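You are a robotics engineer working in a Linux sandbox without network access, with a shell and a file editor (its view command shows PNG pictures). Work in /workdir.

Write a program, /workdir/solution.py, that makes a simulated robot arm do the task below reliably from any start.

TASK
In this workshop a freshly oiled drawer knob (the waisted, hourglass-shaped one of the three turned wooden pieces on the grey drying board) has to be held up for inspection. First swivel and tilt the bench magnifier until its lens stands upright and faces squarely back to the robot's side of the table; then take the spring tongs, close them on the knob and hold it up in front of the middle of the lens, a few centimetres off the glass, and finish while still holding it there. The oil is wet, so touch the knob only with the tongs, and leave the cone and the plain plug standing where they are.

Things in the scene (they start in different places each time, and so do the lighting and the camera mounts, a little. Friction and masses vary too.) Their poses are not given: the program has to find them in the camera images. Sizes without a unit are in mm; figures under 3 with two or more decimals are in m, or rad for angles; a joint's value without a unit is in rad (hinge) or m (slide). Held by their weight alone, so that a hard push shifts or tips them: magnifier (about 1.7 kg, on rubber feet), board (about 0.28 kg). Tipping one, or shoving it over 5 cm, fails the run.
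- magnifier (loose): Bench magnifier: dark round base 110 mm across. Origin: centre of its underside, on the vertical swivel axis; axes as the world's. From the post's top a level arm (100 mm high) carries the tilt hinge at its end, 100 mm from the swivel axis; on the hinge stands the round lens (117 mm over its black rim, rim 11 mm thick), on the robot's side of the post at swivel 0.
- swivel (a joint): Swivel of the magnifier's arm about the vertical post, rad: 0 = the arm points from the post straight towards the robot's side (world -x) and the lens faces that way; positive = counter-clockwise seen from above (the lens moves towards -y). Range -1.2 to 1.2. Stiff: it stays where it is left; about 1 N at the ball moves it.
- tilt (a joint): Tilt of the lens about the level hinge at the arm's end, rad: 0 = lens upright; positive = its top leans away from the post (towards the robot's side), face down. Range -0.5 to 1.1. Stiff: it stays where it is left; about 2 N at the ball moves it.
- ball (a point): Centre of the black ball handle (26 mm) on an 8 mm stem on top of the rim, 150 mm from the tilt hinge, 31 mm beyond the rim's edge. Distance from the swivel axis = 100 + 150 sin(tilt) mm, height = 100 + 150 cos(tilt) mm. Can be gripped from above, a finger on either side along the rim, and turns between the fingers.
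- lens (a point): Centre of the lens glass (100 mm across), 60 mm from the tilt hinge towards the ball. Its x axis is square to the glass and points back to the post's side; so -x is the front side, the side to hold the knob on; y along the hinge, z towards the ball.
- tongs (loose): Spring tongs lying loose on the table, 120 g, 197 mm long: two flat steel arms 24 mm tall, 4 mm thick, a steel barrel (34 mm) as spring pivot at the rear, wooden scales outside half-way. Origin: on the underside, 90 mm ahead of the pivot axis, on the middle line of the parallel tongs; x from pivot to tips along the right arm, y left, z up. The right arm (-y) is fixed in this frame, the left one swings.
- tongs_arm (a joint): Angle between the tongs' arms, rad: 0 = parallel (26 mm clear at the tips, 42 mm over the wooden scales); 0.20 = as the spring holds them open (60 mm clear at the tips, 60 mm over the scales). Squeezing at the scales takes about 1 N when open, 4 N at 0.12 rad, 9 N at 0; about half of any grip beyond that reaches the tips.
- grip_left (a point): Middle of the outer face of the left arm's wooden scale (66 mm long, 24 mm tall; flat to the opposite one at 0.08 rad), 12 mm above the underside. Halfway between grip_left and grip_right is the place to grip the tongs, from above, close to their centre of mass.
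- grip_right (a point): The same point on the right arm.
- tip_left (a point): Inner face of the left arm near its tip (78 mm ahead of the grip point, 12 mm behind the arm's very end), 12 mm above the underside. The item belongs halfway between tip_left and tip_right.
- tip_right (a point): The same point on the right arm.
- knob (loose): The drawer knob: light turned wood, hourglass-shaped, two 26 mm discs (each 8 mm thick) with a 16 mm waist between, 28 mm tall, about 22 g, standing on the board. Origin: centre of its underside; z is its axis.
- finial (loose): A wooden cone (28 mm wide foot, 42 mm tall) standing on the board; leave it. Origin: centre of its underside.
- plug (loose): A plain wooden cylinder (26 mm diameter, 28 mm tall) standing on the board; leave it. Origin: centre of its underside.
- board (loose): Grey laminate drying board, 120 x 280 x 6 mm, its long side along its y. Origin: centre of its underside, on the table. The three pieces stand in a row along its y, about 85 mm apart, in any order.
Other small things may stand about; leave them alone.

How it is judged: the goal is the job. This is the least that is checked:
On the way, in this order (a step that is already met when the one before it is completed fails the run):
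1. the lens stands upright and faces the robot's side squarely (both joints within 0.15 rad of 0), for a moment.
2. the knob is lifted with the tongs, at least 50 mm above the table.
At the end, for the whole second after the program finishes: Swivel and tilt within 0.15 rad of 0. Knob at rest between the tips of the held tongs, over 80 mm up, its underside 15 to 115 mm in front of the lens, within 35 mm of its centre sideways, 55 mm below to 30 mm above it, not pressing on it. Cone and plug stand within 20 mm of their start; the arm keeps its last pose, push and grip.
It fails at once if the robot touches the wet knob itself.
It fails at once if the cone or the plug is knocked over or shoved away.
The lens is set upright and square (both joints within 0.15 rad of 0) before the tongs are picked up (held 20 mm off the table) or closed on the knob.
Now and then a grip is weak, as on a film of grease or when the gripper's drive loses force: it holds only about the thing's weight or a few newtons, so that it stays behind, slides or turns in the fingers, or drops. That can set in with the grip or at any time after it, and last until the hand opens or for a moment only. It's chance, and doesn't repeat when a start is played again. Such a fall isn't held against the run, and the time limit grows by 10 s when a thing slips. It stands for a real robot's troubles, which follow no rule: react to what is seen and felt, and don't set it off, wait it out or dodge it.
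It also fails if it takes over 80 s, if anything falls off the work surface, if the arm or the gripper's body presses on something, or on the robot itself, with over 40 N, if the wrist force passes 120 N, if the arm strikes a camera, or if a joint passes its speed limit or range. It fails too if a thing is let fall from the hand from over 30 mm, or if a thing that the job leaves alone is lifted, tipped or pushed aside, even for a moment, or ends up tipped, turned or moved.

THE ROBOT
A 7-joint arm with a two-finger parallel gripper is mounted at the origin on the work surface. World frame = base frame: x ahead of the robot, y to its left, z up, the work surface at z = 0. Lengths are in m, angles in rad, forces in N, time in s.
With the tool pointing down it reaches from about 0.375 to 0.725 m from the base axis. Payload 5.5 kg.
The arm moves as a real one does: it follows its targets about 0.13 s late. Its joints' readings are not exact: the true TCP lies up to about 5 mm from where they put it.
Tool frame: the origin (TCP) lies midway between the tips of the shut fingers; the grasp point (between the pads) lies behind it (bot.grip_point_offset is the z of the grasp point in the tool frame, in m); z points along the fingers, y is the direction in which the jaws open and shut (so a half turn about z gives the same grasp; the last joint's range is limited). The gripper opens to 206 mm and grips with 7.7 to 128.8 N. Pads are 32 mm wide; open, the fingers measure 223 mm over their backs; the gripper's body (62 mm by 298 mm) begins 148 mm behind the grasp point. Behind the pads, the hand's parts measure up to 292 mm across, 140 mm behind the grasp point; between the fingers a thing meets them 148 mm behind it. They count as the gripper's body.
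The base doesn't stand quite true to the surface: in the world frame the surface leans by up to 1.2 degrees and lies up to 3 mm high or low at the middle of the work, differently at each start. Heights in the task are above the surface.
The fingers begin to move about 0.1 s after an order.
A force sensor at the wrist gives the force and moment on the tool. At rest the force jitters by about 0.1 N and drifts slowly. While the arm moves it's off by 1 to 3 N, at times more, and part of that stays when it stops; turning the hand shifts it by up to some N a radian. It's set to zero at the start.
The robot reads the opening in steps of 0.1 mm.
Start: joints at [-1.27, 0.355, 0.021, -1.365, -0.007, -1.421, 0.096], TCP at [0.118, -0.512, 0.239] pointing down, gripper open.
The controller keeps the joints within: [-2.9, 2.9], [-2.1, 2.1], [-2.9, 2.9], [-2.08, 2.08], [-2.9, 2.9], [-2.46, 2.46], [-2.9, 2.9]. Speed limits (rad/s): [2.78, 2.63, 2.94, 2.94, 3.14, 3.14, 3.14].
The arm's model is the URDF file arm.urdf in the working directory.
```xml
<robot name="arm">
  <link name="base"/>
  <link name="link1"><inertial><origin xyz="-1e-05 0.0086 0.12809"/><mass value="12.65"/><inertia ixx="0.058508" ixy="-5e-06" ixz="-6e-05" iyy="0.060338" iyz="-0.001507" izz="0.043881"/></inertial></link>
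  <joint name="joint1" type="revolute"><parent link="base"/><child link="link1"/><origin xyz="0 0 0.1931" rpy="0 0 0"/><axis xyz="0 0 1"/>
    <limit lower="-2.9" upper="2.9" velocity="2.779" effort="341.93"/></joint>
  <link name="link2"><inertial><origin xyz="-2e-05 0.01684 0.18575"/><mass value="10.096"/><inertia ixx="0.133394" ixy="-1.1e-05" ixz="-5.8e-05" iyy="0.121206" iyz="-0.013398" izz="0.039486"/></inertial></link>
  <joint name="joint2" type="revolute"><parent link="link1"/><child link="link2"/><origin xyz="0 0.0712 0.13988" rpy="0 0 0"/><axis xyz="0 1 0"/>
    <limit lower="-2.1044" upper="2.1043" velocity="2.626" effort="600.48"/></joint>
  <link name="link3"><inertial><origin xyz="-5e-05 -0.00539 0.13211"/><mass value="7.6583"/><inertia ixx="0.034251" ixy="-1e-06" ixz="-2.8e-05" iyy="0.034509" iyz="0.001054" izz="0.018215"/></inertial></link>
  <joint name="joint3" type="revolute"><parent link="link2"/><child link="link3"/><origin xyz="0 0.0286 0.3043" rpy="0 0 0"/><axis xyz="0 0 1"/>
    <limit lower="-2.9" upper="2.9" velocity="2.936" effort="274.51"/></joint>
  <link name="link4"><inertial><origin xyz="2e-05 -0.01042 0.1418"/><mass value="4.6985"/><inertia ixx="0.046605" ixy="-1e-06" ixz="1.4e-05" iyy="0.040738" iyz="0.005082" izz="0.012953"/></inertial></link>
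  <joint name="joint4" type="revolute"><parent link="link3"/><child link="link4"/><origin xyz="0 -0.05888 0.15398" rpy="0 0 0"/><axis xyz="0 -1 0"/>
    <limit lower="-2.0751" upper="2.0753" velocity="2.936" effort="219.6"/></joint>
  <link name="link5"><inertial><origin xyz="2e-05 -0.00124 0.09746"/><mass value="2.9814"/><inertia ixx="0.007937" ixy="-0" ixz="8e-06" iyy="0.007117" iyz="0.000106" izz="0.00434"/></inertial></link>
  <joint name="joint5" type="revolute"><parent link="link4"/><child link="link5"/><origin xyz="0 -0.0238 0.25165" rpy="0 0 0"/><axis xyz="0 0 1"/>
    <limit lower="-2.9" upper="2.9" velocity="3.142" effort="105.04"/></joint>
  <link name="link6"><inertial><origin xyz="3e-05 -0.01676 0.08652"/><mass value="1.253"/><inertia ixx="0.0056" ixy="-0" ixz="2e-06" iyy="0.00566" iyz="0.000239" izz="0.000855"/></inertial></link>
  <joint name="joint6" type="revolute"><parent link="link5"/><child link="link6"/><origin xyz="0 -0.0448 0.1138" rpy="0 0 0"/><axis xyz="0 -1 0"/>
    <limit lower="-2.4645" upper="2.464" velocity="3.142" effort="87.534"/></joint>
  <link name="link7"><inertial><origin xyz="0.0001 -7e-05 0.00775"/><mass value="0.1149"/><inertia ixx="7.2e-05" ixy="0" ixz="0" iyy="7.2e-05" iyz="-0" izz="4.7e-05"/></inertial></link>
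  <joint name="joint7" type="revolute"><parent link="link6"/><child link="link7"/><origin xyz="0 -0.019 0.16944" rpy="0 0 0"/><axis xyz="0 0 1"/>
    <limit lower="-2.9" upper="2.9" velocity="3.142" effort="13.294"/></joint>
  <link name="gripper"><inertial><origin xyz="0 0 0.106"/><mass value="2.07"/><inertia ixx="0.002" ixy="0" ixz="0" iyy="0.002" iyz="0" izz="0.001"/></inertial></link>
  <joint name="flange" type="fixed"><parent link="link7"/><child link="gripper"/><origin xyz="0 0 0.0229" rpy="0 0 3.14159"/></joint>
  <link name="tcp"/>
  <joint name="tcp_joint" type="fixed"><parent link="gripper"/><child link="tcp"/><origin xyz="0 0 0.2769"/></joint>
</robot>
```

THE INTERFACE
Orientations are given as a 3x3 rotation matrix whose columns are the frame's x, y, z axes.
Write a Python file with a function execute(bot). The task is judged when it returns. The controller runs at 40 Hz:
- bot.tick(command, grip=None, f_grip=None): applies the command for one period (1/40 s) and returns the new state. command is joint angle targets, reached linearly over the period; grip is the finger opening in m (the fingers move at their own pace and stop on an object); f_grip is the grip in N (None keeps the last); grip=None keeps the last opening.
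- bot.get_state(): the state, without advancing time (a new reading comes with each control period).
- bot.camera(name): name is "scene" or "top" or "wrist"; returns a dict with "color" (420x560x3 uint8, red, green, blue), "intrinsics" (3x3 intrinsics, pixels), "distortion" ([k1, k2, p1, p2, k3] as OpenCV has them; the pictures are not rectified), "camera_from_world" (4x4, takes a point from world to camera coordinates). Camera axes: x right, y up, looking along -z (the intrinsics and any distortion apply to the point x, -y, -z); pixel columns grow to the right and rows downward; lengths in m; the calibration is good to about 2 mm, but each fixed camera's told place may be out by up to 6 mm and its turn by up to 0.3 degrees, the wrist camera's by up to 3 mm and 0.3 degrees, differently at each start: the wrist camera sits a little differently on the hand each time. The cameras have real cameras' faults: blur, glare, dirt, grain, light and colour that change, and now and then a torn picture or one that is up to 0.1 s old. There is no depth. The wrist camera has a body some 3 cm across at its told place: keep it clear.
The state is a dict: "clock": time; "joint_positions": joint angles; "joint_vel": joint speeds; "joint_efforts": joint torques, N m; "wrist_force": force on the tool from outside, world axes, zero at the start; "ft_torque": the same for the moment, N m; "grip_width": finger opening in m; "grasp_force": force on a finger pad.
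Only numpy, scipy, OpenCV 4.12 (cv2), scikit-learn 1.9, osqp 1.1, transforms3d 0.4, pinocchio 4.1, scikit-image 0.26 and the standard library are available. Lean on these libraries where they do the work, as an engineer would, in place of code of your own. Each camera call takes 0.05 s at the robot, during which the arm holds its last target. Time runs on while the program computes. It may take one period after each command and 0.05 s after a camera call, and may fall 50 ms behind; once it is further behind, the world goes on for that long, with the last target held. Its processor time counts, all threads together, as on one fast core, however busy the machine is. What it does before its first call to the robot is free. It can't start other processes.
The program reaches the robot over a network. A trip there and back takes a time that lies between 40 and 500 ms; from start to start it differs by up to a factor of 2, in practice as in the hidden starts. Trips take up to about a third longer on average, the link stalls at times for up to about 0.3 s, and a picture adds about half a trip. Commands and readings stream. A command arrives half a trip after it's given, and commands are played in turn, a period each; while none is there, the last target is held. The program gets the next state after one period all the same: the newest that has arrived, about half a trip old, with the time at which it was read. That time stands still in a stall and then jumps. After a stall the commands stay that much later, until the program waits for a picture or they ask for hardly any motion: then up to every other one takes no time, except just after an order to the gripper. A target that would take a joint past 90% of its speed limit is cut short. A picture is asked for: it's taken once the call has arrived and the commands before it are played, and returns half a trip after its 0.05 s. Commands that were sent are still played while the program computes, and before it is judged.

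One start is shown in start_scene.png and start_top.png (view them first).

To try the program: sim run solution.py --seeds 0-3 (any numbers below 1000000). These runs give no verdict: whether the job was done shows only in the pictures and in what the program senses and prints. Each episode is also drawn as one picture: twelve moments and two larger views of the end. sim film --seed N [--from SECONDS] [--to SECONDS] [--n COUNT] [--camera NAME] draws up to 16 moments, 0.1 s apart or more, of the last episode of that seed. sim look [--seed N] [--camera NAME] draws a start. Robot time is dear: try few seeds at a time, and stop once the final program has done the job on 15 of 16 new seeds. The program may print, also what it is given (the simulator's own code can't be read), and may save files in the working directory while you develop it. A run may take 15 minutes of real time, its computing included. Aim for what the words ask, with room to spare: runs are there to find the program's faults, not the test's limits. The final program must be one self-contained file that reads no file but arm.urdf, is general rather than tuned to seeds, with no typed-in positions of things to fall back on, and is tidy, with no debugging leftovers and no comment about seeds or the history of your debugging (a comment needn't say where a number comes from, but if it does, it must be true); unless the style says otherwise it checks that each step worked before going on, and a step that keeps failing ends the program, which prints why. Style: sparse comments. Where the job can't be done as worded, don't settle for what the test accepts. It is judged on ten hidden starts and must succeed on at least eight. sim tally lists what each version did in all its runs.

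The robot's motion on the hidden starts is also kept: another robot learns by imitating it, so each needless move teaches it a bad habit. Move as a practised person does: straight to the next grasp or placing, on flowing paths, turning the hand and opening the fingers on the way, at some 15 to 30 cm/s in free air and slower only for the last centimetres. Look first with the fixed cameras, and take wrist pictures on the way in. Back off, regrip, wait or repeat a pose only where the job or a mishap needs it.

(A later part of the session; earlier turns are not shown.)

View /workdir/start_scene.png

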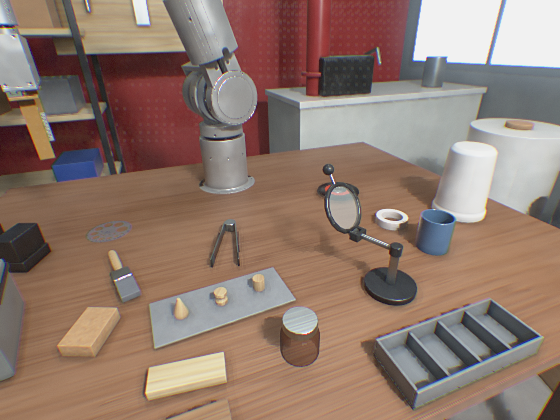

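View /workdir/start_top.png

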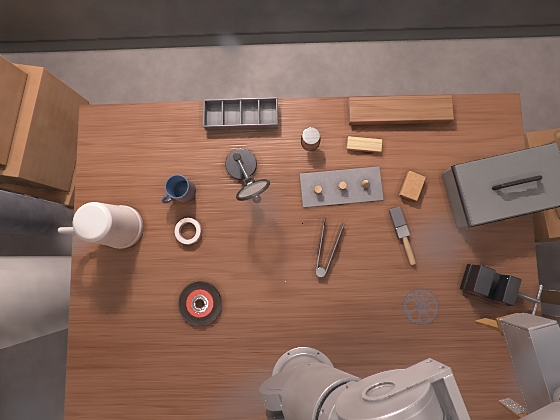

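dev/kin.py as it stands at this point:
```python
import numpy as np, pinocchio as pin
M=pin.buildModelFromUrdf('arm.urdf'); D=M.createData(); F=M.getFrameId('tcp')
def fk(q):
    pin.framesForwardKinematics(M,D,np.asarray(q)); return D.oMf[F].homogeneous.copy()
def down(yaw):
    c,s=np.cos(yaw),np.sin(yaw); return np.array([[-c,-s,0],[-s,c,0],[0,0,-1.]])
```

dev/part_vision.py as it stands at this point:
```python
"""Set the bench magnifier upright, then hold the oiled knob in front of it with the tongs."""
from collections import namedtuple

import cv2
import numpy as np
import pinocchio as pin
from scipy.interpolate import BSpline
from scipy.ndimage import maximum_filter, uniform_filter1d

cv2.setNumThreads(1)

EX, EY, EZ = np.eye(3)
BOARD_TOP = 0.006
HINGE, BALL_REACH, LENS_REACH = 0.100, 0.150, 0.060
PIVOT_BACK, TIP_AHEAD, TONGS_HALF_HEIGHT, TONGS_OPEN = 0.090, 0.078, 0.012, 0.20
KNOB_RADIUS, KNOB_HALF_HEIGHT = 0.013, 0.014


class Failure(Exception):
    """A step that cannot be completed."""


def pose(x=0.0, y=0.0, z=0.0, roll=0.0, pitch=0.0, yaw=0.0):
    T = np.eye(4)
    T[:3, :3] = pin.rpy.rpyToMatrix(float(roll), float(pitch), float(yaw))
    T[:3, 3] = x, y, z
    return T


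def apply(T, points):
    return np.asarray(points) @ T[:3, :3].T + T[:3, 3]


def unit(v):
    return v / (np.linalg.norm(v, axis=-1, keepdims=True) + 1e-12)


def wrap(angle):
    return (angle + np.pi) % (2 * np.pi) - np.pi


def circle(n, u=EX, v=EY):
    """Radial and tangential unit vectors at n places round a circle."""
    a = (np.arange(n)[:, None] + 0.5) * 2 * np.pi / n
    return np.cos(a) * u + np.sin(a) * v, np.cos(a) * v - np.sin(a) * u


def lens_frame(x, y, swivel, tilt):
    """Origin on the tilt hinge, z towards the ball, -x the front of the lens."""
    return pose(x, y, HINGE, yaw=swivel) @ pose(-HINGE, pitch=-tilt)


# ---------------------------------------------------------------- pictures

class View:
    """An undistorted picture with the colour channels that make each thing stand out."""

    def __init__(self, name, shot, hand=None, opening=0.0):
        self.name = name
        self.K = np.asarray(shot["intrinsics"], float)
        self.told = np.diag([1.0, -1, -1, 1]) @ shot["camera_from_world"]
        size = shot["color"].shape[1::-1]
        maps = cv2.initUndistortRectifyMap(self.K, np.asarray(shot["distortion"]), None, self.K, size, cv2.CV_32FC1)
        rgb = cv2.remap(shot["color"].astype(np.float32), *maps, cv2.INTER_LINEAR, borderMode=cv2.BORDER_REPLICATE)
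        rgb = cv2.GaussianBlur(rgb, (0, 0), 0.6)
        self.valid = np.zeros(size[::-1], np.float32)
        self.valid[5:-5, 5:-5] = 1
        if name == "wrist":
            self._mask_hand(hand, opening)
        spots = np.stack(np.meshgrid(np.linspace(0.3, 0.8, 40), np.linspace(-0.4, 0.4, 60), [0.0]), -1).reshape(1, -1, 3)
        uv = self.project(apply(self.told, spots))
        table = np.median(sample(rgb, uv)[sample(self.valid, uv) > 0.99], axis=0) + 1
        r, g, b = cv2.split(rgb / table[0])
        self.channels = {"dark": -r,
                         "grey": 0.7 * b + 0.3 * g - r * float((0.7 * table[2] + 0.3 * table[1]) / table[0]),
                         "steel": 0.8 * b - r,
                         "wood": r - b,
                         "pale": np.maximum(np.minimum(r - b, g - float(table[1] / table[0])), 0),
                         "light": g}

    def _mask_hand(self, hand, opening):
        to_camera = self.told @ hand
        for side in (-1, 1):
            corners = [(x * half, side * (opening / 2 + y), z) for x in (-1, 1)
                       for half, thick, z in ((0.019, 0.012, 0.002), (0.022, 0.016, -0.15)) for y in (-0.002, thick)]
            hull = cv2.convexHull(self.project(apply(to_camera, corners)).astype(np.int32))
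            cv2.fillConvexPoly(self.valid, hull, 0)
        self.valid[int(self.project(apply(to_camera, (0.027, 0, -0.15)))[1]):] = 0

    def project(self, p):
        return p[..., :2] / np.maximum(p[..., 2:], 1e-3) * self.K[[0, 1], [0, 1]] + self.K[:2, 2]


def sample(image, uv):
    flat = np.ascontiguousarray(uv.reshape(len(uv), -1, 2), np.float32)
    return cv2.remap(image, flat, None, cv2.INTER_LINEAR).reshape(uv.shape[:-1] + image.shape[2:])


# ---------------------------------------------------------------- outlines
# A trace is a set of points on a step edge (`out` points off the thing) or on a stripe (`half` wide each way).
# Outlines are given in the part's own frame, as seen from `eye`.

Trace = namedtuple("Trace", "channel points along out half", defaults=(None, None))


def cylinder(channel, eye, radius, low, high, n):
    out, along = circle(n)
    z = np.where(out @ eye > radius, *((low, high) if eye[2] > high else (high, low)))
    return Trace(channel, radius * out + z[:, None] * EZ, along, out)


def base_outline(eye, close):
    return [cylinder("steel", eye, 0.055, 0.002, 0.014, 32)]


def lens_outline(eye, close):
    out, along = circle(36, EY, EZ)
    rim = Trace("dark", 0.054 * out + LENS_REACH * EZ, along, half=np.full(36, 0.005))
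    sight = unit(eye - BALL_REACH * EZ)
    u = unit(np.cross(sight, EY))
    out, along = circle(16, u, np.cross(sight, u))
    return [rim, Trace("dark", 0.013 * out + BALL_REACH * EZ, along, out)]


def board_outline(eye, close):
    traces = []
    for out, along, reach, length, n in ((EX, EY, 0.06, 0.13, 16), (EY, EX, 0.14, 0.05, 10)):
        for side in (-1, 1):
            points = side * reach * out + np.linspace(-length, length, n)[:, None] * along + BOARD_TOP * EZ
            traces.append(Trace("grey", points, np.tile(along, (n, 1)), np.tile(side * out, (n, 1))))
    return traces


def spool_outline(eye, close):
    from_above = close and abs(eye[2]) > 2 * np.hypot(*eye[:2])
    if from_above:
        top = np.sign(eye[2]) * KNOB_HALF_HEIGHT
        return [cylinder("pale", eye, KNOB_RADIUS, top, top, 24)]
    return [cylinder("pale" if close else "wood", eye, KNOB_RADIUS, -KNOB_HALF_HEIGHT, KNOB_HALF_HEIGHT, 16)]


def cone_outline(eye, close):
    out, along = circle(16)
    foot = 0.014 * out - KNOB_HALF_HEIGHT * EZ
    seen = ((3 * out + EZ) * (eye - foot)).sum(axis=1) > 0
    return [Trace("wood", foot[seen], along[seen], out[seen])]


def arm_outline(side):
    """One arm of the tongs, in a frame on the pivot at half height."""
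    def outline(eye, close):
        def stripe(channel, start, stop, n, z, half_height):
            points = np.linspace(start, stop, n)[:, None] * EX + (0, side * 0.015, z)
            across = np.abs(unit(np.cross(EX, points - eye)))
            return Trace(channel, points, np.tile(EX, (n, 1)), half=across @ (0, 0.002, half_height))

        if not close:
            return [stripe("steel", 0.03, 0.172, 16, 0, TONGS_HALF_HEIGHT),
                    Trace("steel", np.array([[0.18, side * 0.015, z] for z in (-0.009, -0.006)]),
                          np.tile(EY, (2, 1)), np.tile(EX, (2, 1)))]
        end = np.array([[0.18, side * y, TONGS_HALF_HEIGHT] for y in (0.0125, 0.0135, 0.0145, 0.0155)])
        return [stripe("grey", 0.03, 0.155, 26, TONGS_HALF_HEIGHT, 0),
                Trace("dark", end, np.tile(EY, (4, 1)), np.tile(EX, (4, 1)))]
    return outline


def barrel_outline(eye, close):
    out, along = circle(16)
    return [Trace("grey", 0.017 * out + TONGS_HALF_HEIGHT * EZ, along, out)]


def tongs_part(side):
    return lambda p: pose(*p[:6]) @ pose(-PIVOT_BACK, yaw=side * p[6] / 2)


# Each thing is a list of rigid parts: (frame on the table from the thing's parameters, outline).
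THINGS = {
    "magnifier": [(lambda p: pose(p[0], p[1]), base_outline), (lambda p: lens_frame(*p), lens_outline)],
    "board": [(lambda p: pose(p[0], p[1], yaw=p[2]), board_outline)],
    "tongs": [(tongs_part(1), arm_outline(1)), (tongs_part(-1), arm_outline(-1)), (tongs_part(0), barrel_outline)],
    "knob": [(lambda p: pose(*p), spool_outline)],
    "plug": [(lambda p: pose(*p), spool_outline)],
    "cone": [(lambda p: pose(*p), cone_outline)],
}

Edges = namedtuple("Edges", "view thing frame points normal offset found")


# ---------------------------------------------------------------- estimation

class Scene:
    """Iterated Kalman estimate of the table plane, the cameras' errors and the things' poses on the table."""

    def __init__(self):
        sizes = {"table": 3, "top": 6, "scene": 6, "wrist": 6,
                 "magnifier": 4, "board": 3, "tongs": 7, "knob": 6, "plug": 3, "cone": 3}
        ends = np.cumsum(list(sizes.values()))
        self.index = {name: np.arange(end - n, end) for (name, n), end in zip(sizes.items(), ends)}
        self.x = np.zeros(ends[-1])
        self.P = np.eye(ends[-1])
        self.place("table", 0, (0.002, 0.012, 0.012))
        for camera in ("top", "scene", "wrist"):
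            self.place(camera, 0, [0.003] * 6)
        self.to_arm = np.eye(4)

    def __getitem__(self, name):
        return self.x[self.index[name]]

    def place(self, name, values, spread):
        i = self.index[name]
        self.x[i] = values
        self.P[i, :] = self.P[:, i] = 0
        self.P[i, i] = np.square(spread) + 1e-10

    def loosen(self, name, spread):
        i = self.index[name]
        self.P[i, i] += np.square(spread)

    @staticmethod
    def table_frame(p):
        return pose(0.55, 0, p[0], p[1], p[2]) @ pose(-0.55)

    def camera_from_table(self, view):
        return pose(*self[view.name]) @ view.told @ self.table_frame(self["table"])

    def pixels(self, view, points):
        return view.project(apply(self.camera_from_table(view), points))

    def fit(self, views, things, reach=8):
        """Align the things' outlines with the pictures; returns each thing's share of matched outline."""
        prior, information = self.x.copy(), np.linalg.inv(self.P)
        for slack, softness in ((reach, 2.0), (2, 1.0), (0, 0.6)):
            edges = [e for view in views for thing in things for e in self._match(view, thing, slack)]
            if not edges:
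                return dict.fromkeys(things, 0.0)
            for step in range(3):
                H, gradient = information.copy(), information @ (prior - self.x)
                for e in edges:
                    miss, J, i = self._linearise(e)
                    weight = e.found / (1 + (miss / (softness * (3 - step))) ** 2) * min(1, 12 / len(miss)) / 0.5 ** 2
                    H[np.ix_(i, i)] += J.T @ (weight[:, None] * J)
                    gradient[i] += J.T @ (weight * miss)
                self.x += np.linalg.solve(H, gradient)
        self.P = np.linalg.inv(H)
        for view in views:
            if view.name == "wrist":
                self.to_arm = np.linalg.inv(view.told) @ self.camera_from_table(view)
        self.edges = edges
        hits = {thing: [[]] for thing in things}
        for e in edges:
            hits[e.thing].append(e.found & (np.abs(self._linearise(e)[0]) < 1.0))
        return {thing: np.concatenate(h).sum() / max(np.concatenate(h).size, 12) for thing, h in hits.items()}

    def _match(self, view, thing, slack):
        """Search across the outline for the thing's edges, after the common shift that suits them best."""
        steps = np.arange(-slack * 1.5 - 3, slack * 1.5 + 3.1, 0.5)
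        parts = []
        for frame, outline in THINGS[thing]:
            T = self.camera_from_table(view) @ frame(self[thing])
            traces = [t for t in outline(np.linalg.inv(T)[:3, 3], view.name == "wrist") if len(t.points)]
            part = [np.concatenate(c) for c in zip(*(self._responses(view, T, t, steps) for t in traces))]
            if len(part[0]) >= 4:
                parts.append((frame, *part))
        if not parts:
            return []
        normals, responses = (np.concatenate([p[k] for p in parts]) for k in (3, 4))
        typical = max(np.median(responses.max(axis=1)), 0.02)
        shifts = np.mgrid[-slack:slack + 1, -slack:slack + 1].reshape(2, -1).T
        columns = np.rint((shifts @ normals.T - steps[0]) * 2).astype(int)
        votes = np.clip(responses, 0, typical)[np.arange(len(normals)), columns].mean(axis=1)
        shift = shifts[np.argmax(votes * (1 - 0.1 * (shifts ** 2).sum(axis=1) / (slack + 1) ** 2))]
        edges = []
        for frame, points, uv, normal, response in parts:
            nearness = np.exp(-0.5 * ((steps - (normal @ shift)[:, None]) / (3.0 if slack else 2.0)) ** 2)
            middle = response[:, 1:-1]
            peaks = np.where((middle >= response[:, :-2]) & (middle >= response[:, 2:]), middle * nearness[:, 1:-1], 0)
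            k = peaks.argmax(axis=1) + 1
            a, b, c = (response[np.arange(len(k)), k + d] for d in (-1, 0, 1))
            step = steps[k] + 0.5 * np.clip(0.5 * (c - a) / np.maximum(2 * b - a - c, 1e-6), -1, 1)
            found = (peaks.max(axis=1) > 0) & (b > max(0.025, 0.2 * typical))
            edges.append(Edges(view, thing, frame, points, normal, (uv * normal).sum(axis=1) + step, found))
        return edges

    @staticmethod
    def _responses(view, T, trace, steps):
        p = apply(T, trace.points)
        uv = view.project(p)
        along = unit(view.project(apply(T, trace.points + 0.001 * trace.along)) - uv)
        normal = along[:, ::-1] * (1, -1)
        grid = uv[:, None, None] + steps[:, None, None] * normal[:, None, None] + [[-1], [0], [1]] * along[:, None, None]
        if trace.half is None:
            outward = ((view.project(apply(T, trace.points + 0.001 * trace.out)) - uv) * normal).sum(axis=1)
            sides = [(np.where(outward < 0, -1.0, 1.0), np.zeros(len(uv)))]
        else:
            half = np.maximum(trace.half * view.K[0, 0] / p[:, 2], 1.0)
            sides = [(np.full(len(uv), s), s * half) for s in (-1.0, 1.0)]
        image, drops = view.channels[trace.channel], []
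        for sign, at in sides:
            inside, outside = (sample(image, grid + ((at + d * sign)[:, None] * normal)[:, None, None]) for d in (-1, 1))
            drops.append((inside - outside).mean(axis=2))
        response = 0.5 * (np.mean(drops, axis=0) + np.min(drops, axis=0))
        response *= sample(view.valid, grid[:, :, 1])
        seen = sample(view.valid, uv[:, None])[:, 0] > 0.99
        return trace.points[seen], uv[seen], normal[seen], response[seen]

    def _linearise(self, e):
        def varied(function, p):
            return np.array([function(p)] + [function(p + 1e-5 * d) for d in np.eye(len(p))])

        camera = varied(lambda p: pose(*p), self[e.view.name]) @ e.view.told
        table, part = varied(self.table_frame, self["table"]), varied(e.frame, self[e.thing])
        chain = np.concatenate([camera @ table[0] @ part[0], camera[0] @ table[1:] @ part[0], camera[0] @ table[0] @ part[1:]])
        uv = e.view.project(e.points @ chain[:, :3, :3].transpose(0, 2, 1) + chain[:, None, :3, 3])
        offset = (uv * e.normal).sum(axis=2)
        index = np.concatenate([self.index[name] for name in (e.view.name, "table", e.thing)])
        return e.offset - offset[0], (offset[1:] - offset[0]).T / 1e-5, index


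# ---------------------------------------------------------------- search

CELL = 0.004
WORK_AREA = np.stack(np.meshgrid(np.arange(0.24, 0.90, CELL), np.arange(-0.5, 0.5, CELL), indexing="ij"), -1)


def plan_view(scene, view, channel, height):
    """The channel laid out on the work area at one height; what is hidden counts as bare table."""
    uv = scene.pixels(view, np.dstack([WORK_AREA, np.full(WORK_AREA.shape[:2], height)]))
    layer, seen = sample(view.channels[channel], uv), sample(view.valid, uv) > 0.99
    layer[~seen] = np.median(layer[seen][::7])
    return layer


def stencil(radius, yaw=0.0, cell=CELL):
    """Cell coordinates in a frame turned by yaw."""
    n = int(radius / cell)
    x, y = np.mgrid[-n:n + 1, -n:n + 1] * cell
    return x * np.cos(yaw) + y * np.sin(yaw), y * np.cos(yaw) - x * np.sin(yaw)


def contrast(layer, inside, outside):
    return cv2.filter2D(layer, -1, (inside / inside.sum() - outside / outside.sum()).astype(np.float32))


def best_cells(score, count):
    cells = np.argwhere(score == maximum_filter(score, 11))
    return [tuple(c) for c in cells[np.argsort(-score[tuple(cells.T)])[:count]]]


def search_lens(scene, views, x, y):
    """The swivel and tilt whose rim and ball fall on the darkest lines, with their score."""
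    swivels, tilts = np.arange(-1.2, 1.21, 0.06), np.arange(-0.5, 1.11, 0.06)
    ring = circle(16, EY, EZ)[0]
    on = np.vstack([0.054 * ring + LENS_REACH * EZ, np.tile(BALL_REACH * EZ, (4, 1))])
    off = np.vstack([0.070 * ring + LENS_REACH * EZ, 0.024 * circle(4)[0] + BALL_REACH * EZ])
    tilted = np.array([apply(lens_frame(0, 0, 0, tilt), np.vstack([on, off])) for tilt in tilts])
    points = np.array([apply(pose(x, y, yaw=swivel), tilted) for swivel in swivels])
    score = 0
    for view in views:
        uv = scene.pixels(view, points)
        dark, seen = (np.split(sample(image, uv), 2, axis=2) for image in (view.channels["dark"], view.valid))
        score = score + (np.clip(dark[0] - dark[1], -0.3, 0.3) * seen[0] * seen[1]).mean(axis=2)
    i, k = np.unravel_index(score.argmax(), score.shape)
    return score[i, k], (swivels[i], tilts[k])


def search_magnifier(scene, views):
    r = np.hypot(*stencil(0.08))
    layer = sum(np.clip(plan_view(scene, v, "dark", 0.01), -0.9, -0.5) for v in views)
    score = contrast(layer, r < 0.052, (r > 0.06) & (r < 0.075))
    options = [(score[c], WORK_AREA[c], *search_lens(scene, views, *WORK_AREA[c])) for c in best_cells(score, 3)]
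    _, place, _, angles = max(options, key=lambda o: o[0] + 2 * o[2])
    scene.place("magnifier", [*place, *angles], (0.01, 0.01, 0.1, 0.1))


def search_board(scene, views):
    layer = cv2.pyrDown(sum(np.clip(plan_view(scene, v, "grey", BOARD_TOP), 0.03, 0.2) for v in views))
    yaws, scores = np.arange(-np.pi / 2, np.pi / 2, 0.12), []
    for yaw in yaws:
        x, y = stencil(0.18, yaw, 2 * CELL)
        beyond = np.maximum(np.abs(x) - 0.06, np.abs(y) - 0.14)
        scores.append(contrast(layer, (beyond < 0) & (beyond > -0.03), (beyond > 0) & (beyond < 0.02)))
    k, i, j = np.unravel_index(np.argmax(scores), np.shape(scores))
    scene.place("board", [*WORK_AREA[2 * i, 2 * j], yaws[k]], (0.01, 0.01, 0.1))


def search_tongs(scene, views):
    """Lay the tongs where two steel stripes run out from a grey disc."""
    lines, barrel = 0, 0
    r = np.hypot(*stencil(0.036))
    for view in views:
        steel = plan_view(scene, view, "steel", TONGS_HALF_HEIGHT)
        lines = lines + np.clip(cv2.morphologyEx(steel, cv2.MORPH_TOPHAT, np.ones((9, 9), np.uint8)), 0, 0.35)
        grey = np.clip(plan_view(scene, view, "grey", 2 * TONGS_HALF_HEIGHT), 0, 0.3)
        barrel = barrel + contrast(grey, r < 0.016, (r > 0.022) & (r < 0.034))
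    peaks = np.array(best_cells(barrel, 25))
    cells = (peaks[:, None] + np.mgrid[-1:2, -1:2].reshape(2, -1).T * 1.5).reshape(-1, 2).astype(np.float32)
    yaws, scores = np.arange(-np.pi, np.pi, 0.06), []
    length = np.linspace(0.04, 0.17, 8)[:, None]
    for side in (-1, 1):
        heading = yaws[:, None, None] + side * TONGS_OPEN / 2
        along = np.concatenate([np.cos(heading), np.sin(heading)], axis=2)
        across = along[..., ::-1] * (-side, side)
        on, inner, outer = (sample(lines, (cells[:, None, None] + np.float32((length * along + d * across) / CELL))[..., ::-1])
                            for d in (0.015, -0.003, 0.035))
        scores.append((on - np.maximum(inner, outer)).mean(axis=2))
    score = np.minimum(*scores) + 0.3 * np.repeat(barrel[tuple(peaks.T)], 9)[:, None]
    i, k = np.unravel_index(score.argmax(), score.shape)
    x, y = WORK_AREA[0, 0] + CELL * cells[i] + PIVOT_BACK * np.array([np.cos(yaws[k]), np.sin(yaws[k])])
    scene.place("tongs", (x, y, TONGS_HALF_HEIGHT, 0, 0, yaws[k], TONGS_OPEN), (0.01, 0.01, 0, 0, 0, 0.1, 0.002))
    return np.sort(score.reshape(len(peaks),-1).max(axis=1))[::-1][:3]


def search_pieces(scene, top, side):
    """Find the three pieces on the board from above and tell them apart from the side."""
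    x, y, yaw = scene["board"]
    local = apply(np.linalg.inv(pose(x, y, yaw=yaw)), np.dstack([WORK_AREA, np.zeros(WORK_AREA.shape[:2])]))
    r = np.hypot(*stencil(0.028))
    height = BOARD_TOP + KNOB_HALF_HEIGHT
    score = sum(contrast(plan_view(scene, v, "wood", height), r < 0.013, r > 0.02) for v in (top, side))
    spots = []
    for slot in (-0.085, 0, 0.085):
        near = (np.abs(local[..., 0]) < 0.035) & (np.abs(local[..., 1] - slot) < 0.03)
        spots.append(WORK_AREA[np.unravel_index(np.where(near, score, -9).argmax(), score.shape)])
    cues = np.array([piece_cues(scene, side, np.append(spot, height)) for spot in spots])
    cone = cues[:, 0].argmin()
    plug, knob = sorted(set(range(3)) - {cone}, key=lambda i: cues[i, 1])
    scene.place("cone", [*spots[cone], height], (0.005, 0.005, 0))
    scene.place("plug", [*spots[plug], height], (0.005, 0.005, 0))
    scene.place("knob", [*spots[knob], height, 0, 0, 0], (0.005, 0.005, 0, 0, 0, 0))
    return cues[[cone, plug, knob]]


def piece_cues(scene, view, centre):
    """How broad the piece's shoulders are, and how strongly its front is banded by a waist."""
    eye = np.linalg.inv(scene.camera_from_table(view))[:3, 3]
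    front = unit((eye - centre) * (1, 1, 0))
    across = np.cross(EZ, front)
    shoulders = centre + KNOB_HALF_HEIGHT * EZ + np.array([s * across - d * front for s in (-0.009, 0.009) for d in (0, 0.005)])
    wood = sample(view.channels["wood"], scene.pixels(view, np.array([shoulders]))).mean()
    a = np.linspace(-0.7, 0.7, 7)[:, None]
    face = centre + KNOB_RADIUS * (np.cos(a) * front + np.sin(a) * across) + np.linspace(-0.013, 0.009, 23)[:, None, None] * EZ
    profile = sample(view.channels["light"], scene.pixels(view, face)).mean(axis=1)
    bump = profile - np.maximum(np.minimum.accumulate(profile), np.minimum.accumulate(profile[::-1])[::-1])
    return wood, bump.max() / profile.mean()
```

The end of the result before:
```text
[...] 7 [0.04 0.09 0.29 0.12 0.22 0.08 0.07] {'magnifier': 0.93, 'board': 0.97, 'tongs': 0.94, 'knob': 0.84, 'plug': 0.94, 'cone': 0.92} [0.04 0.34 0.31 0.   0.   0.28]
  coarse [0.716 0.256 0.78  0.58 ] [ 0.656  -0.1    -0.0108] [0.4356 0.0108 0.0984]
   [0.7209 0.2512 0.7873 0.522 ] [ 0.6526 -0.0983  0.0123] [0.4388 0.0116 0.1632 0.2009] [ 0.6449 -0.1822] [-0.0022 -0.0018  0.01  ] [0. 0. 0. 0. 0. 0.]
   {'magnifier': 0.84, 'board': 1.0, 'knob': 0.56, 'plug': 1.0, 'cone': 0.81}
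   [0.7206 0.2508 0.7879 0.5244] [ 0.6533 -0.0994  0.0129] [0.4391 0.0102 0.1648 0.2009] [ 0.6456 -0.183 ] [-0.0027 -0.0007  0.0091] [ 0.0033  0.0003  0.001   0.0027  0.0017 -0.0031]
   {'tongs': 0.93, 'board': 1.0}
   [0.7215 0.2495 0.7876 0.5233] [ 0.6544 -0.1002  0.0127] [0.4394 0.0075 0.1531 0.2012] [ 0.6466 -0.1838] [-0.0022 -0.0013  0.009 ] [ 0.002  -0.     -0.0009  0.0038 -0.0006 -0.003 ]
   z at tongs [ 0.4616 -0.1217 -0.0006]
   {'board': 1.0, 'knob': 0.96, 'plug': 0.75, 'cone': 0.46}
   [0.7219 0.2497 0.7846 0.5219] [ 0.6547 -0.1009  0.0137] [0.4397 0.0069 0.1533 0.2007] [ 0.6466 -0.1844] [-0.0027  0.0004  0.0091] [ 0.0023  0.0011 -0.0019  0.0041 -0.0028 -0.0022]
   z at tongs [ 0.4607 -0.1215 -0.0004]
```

```bash
cd /workdir; python3 - <<'E'
s=open('dev/part_vision.py').read()
s=s.replace("    return np.sort(score.reshape(len(peaks),-1).max(axis=1))[::-1][:3]\n","")
open('dev/part_vision.py','w').write(s)
E
cat > dev/part_task.py <<'E'


# ---------------------------------------------------------------- motion

PERIOD = 0.025
FREE_SPEED, NEAR_SPEED, ACCELERATION = 0.30, 0.12, 0.8
METRES_PER_RADIAN = 0.2


def curve(*controls):
    """A smooth path of (x, y, z, yaw) from the first control point to the last."""
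    degree = min(3, len(controls) - 1)
    knots = np.r_[np.zeros(degree), np.linspace(0, 1, len(controls) - degree + 1), np.ones(degree)]
    return BSpline(knots, np.array(controls), degree)(np.linspace(0, 1, 200))


def shifted(place, ahead=0.0, up=0.0):
    return place + (ahead * np.cos(place[3]), ahead * np.sin(place[3]), up, 0)


class Arm:
    """Moves the downward-pointing hand along paths of (x, y, z, yaw) of the fingertips."""

    def __init__(self, bot):
        self.bot = bot
        self.model = pin.buildModelFromUrdf("arm.urdf")
        self.data = self.model.createData()
        self.tcp = self.model.getFrameId("tcp")
        self.state = bot.get_state()
        self.q = np.array(self.state["joint_positions"])
        T = self.hand()
        self.place = np.append(T[:3, 3], np.arctan2(T[1, 0], T[0, 0]))
        self.opening, self.force = self.state["grip_width"], None

    def hand(self):
        pin.framesForwardKinematics(self.model, self.data, np.asarray(self.state["joint_positions"]))
        return self.data.oMf[self.tcp].homogeneous.copy()

    def solve(self, place):
        goal, q = pose(*place[:3], roll=np.pi, yaw=place[3]), self.q.copy()
        for _ in range(10):
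            J = pin.computeFrameJacobian(self.model, self.data, q, self.tcp, pin.LOCAL_WORLD_ALIGNED)
            T = pin.updateFramePlacement(self.model, self.data, self.tcp)
            error = np.r_[goal[:3, 3] - T.translation, pin.log3(goal[:3, :3] @ T.rotation.T)]
            if np.abs(error).max() < 1e-6:
                break
            q += np.linalg.solve(np.vstack([J, np.eye(7)[2]]), np.append(error, 0))
        if np.abs(error).max() > 1e-4 or np.any(np.abs(q) > self.model.upperPositionLimit - 0.02):
            raise Failure(f"the place {np.round(place, 3)} is out of reach")
        return q

    def tick(self):
        self.state = self.bot.tick(self.q, self.opening, self.force)

    def wait(self, seconds):
        for _ in range(round(seconds / PERIOD)):
            self.tick()

    def follow(self, path, speed=FREE_SPEED, soft=False, opening=None, stop=None):
        """Run along the path, gently over the last centimetres if soft; brakes and returns False once stop() holds."""
        steps = np.linalg.norm(np.diff(path, axis=0) * (1, 1, 1, METRES_PER_RADIAN), axis=1)
        distance = np.append(0, np.cumsum(steps))
        length, along, v = distance[-1], [0.0], 0.0
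        while along[-1] < length:
            left = length - along[-1]
            v = min(speed, v + ACCELERATION * PERIOD, np.sqrt(2 * ACCELERATION * left), 0.02 + 4 * left if soft else speed)
            along.append(min(length, along[-1] + v * PERIOD))
        along = uniform_filter1d(np.pad(along, 3, "edge"), 7, mode="nearest")
        start, clock, rate, stopped = self.opening, 0.0, 1.0, False
        while clock < len(along) - 1 and rate > 0:
            stopped = stopped or bool(stop and stop())
            rate -= stopped / 8
            clock += rate
            s = np.interp(clock, np.arange(len(along)), along)
            self.place = np.array([np.interp(s, distance, column) for column in path.T])
            self.q = self.solve(self.place)
            if opening is not None:
                self.opening = start + (opening - start) * min(1, 2 * clock / len(along))
            self.tick()
        return not stopped

    def move(self, *controls, **options):
        return self.follow(curve(self.place, *controls), **options)

    def grip(self, opening, force, pace=0.15):
        """Bring the fingers to an opening, or to rest on something; returns the opening reached."""
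        self.force = force
        start, still = self.state["grip_width"], []
        for self.opening in np.linspace(start, opening, 2 + int(abs(opening - start) / pace / PERIOD))[1:]:
            self.tick()
        for _ in range(60):
            self.tick()
            width = self.state["grip_width"]
            if abs(width - opening) < 0.0005:
                break
            if not still or self.state["clock"] > still[-1][0]:
                still.append((self.state["clock"], width))
            if len(still) >= 4 and abs(width - still[-4][1]) < 0.0003 and abs(width - start) > 0.002:
                break
        return width

    def look(self, *cameras):
        if "wrist" in cameras:
            self.wait(0.15)
        shots = [self.bot.camera(name) for name in cameras]
        self.state = self.bot.get_state()
        return [View(name, shot, self.hand(), self.state["grip_width"]) for name, shot in zip(cameras, shots)]


# ---------------------------------------------------------------- the job

TRIES = 4
GOOD_MATCH = 0.5
LENS_TOLERANCE = 0.07
WIDE, LIGHT_HOLD, PINCH = 0.100, 0.050, 0.036
FINGERTIP_HEIGHT = 0.006
TONGS_OVER_BOARD = 0.003
OFF_THE_GLASS = 0.048


def tongs_angle(width):
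    """The angle between the arms when the pads are this far apart."""
    return np.interp(width, (0.0323, 0.0433, 0.0492, 0.0619), (-0.15, 0, 0.08, 0.20))


class Job:
    def __init__(self, bot):
        self.arm = Arm(bot)
        self.scene = Scene()
        self.pad_depth = -bot.grip_point_offset

    def run(self):
        self.survey()
        self.set_lens()
        self.take_tongs()
        self.take_knob()
        self.present()

    def at(self, point, yaw):
        """The arm's place for a point and heading given on the table."""
        T = self.scene.to_arm @ pose(*point, yaw=yaw)
        return np.append(T[:3, 3], yaw + wrap(np.arctan2(T[1, 0], T[0, 0]) - yaw))

    def refine(self, views, things, reach=12):
        self.scene.loosen("wrist", [0.001] * 3 + [0.002] * 3)
        match = self.scene.fit(views, things, reach)
        log(self, 'refine', match, views)
        return match

    def survey(self):
        for _ in range(TRIES):
            scene = self.scene = Scene()
            views = self.arm.look("top", "scene")
            search_magnifier(scene, views)
            search_board(scene, views)
            search_tongs(scene, views)
            match = scene.fit(views, ["magnifier", "board", "tongs"], 4)
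            cues = search_pieces(scene, *views)
            match.update(scene.fit(views, ["knob", "plug", "cone"], 2))
            log(self, 'survey %s' % cues.T.round(2), match, views)
            if min(match.values()) > GOOD_MATCH:
                scene.to_arm = scene.table_frame(scene["table"])
                return
        raise Failure(f"the {min(match, key=match.get)} cannot be made out in the fixed cameras")

    def ball_place(self, swivel, tilt):
        ball = apply(lens_frame(*self.scene["magnifier"][:2], swivel, tilt), BALL_REACH * EZ)
        return self.at(ball - self.pad_depth * EZ, swivel)

    def over_tongs(self, height):
        x, y, _, _, _, yaw, _ = self.scene["tongs"]
        return self.at((x, y, height), wrap(yaw))

    def set_lens(self):
        arm, scene = self.arm, self.scene
        for _ in range(TRIES):
            hover = shifted(self.ball_place(*scene["magnifier"][2:]), up=0.05)
            middle = (arm.place + hover) / 2
            middle[2] = hover[2] + 0.02
            arm.move(middle, hover, opening=0.07)
            scene.loosen("magnifier", (0.001, 0.001, 0.02, 0.02))
            self.refine(arm.look("wrist"), ["magnifier", "board", "knob"])
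            angles = scene["magnifier"][2:]
            grasp = self.ball_place(*angles)
            arm.move(shifted(grasp, up=0.025), grasp, soft=True, opening=0.05)
            if arm.grip(0.015, 15) > 0.02:
                arm.follow(np.array([self.ball_place(*(k * angles)) for k in np.linspace(1, 0, 100)]), NEAR_SPEED, soft=True,
                           stop=lambda: arm.state["grip_width"] < 0.02)
                arm.wait(0.1)
            arm.opening = 0.06
            arm.wait(0.2)
            hover = self.over_tongs(0.09)
            arm.move(shifted(arm.place, ahead=-0.08, up=0.02), shifted(hover, up=0.07), hover, opening=WIDE)
            self.views = arm.look("wrist", "scene")
            side = self.views[1:]
            x, y = scene["magnifier"][:2]
            scene.place("magnifier", (x, y, *search_lens(scene, side, x, y)[1]), (0.002, 0.002, 0.1, 0.1))
            match = self.refine(side, ["magnifier", "board"], 4)
            if match["magnifier"] > GOOD_MATCH and np.abs(scene["magnifier"][2:]).max() < LENS_TOLERANCE:
                return
        raise Failure("the lens does not stay upright and square")

    def take_tongs(self):
        arm, scene = self.arm, self.scene
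        scene.loosen("tongs", (0.004, 0.004, 0, 0, 0, 0.04, 0))
        self.refine(self.views[:1], ["tongs", "board"])
        grasp = self.over_tongs(FINGERTIP_HEIGHT)
        arm.move(shifted(grasp, up=0.04), grasp, soft=True, opening=0.08)
        arm.grip(LIGHT_HOLD, 30, pace=0.08)

    def see_held(self, things):
        arm, scene = self.arm, self.scene
        views = arm.look("wrist", "scene")
        T = np.linalg.inv(scene.to_arm) @ pose(*arm.place[:3], yaw=arm.place[3])
        centre = T[:3, 3] + (TONGS_HALF_HEIGHT - FINGERTIP_HEIGHT) * EZ
        scene.place("tongs", (*centre, 0, 0, np.arctan2(T[1, 0], T[0, 0]), tongs_angle(arm.state["grip_width"])),
                    (0.003, 0.002, 0.002, 0.01, 0.08, 0.03, 0.01))
        if things == ['knob']:
            scene.place("knob", (*apply(pose(*scene["tongs"][:6]), (TIP_AHEAD, 0, -0.001)), 0, 0, 0), (.004, .003, .003, 0, 0, 0))
        log(self, 'prior', {}, [])
        return self.refine(views, ["tongs"] + things, 8)

    def tips_to(self, point, yaw):
        """The hand's place that brings the middle of the held tongs' tips to a point on the table."""
        goal = self.at(point, yaw)
        return goal - np.append(pose(yaw=goal[3])[:3, :3] @ self.tips, 0)

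    def measure_tips(self):
        tips = apply(self.scene.to_arm @ pose(*self.scene["tongs"][:6]), TIP_AHEAD * EX)
        self.tips = apply(np.linalg.inv(pose(*self.arm.place[:3], yaw=self.arm.place[3])), tips)
        print('tips', self.tips)

    def take_knob(self):
        arm, scene = self.arm, self.scene
        self.tips = np.array([TIP_AHEAD, 0, TONGS_HALF_HEIGHT - FINGERTIP_HEIGHT])
        yaw = 0.1
        lift = TONGS_OVER_BOARD + TONGS_HALF_HEIGHT - KNOB_HALF_HEIGHT
        ready = shifted(self.tips_to(scene["knob"][:3], yaw), ahead=-0.055, up=0.025)
        arm.move(shifted(arm.place, up=0.045), shifted(ready, ahead=-0.025, up=0.01), ready)
        scene.loosen("knob", (0.002, 0.002, 0, 0, 0, 0))
        self.see_held(["knob", "board"])
        self.measure_tips()
        around = self.tips_to(scene["knob"][:3] + lift * EZ, yaw)
        arm.move(shifted(around, ahead=-0.03, up=0.004), around, speed=NEAR_SPEED, soft=True)
        arm.wait(0.1)
        print('pinch', arm.grip(PINCH, 30, pace=0.04))

    def present(self):
        arm, scene = self.arm, self.scene
        lens = lens_frame(*scene["magnifier"])
        goal = self.tips_to(apply(lens, (-OFF_THE_GLASS, 0, LENS_REACH)), scene["magnifier"][2])
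        turn = shifted(goal, ahead=-0.03)
        turn[1] = arm.place[1] + 0.3 * (goal[1] - arm.place[1])
        arm.move(shifted(arm.place, up=0.08), turn, goal, speed=0.22)
        self.see_held(["knob"])
        self.measure_tips()


def execute(bot):
    try:
        Job(bot).run()
    except Failure as reason:
        print("Stopped:", reason)
E
cat > dev/part_log.py <<'E'

import pickle, time, os, traceback
np.set_printoptions(precision=4, suppress=True, linewidth=200)
REC = dict(states=[], shots=[], fits=[])
def log(job, tag, match, views):
    sc = job.scene
    print('%.2f' % job.arm.bot.get_state()['clock'], tag.replace('\n', ''), {k: round(float(v), 2) for k, v in match.items()},
          *[k + str(sc[k]) for k in match if k in ('magnifier', 'tongs', 'knob')], sc['tongs'] if not match else '')
    for v in views:
        pts = []
        for e in sc.edges:
            if e.view is v:
                uv = sc.pixels(v, apply(e.frame(sc[e.thing]), e.points))
                pts.append(np.c_[uv, e.found & (np.abs(sc._linearise(e)[0]) < 1)])
        REC['fits'].append((v.shot, np.vstack(pts) if pts else np.zeros((0, 3))))
_vi = View.__init__
def _init(self, name, shot, *a):
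    _vi(self, name, shot, *a); self.shot = shot; shot['args'] = a
View.__init__ = _init
class Spy:
    def __init__(s, bot): s.bot = bot; s.grip_point_offset = bot.grip_point_offset
    def get_state(s): return s.bot.get_state()
    def tick(s, q, g=None, f=None):
        st = s.bot.tick(q, g, f); REC['states'].append((st, np.array(q), g, f)); return st
    def camera(s, n):
        c = s.bot.camera(n); c['name'] = n; c['state'] = s.bot.get_state(); REC['shots'].append(c); return c
_execute = execute
def execute(bot):
    try:
        _execute(globals().get('Tamper', Spy)(bot))
    except Exception:
        print(traceback.format_exc())
    name = 'data/r_%06d.pkl' % int(abs(REC['shots'][0]['camera_from_world'][0, 3]) * 1e6)
    print(name); pickle.dump(REC, open(name, 'wb'))
E
cat > dev/show.py <<'E'
import sys,pickle,cv2,numpy as np
R=pickle.load(open(sys.argv[1],'rb')); sel=[int(a) for a in sys.argv[2:]] or range(len(R['fits']))
out=[]
for i in sel:
    c,p=R['fits'][i]; k=1.5
    im=cv2.resize(cv2.undistort(c['color'],c['intrinsics'],c['distortion']),None,fx=k,fy=k,interpolation=cv2.INTER_CUBIC)[:500,100:740].copy()
    for u,v,g in p: cv2.circle(im,(int(((u+.5)*k-.5-100)*4),int(((v+.5)*k-.5)*4)),4,(0,255,0) if g else (255,0,0),-1,cv2.LINE_AA,2)
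    cv2.putText(im,'%d %.1f'%(i,c['state']['clock']),(5,20),0,.7,(255,255,0),2); out.append(im)
while len(out)%3: out.append(out[0]*0)
cv2.imwrite('data/show.png',np.vstack([np.hstack(out[i:i+3]) for i in range(0,len(out),3)])[...,::-1])
E
cat > dev/trace.py <<'E'
import sys,pickle,numpy as np; sys.path.insert(0,'dev')
from kin import fk
np.set_printoptions(precision=4,suppress=True,linewidth=200)
R=pickle.load(open(sys.argv[1],'rb')); a,b,n=float(sys.argv[2]),float(sys.argv[3]),int(sys.argv[4])
for st,q,g,f in R['states'][::n]:
    if a<=st['clock']<=b: print('%.2f'%st['clock'],fk(st['joint_positions'])[:3,3],'g %.4f w %.4f f %.1f'%(g,st['grip_width'],st['grasp_force']),st['wrist_force'].round(1),st['ft_torque'].round(2))
E
cat dev/part_vision.py dev/part_task.py dev/part_log.py > dev/t.py; sim run dev/t.py --seeds 0-1
```

```text
seed 0: ran (18.82 s, 0.36 s of it while the program computed)
  peaks (forces smoothed over 0.04 s; joint_speed as a share of its limit): {'wrist_N': 13.16, 'joint_speed': 0.39}
  printed:
    0.62 survey [[0.15 0.39 0.37] [0.   0.   0.26]] {'magnifier': 0.86, 'board': 0.97, 'tongs': 0.9, 'knob': 0.81, 'plug': 0.75, 'cone': 1.0} magnifier[0.7271 0.1917 0.4052 0.7171] tongs[ 0.4479 -0.0552  0.012  -0.      0.     -0.0891  0.2014] knob[ 0.6585 -0.1165  0.02   -0.     -0.      0.    ] 
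    4.23 refine {'magnifier': 0.65, 'board': 1.0, 'knob': 0.62} magnifier[0.7271 0.1922 0.4152 0.7491] knob[ 0.6597 -0.1169  0.02   -0.     -0.      0.    ] 
    9.90 refine {'magnifier': 0.9, 'board': 0.94} magnifier[ 0.7272  0.1926 -0.0082  0.0297] 
    9.90 refine {'tongs': 0.93, 'board': 1.0} tongs[ 0.4466 -0.0558  0.012  -0.      0.     -0.0782  0.2017] 
    13.09 prior {} [ 0.5274 -0.1302  0.0453  0.      0.      0.1     0.0884]
    13.16 refine {'tongs': 0.78, 'knob': 0.8, 'board': 0.95} tongs[ 0.5264 -0.1276  0.0429  0.0005  0.0134  0.0966  0.0919] knob[ 0.6602 -0.1178  0.02   -0.      0.     -0.    ] 
    tips [0.0758 0.0018 0.0034]
    pinch 0.041987000000000003
    17.47 prior {} [ 0.5019  0.1916  0.1612  0.      0.     -0.0087 -0.0179]
    17.47 refine {'tongs': 0.73, 'knob': 0.38} tongs[ 0.4993  0.1909  0.1618  0.0025  0.0031 -0.0056 -0.0044] knob[ 0.5781  0.1898  0.1512  0.     -0.     -0.    ] 
    tips [ 0.0755 -0.0002  0.0061]
    data/r_010726.pkl
seed 1: ran (19.92 s, 0.35 s of it while the program computed)
  peaks (forces smoothed over 0.04 s; joint_speed as a share of its limit): {'wrist_N': 31.84, 'joint_speed': 0.42}
  printed:
    0.53 survey [[0.04 0.34 0.31] [0.   0.   0.28]] {'magnifier': 0.93, 'board': 0.97, 'tongs': 0.94, 'knob': 0.84, 'plug': 0.94, 'cone': 0.92} magnifier[0.7209 0.2512 0.7873 0.522 ] tongs[0.4388 0.0116 0.012  0.     0.     0.1632 0.2009] knob[ 0.6449 -0.1822  0.02   -0.     -0.      0.    ] 
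    4.36 refine {'magnifier': 0.71, 'board': 1.0, 'knob': 0.0} magnifier[0.7206 0.2501 0.7888 0.5249] knob[ 0.6452 -0.1834  0.02   -0.     -0.      0.    ] 
    10.32 refine {'magnifier': 0.9, 'board': 0.94} magnifier[0.7212 0.2504 0.024  0.0145] 
    10.32 refine {'tongs': 0.95, 'board': 1.0} tongs[0.4391 0.0073 0.012  0.     0.     0.1561 0.2013] 
    13.75 prior {} [ 0.5133 -0.1975  0.0443  0.      0.      0.1     0.0884]
    13.80 refine {'tongs': 0.8, 'knob': 0.85, 'board': 0.93} tongs[ 0.5118 -0.1962  0.0439  0.0034  0.0035  0.1125  0.0925] knob[ 0.6449 -0.184   0.02   -0.      0.      0.    ] 
    tips [0.0748 0.0008 0.0025]
    pinch 0.041987000000000003
    18.52 prior {} [ 0.4983  0.2435  0.1622  0.      0.      0.0238 -0.0179]
    18.58 refine {'tongs': 0.76, 'knob': 0.57} tongs[ 0.4978  0.2434  0.1637  0.0033 -0.0017  0.0484 -0.0023] knob[ 0.5695  0.2465  0.16    0.      0.     -0.    ] 
    tips [0.0813 0.0043 0.0055]
    data/r_033059.pkl
seed 0 drawn, picture: /workdir/pics/film_11_0.png
seed 1 drawn, picture: /workdir/pics/film_11_1.png
2 run
```

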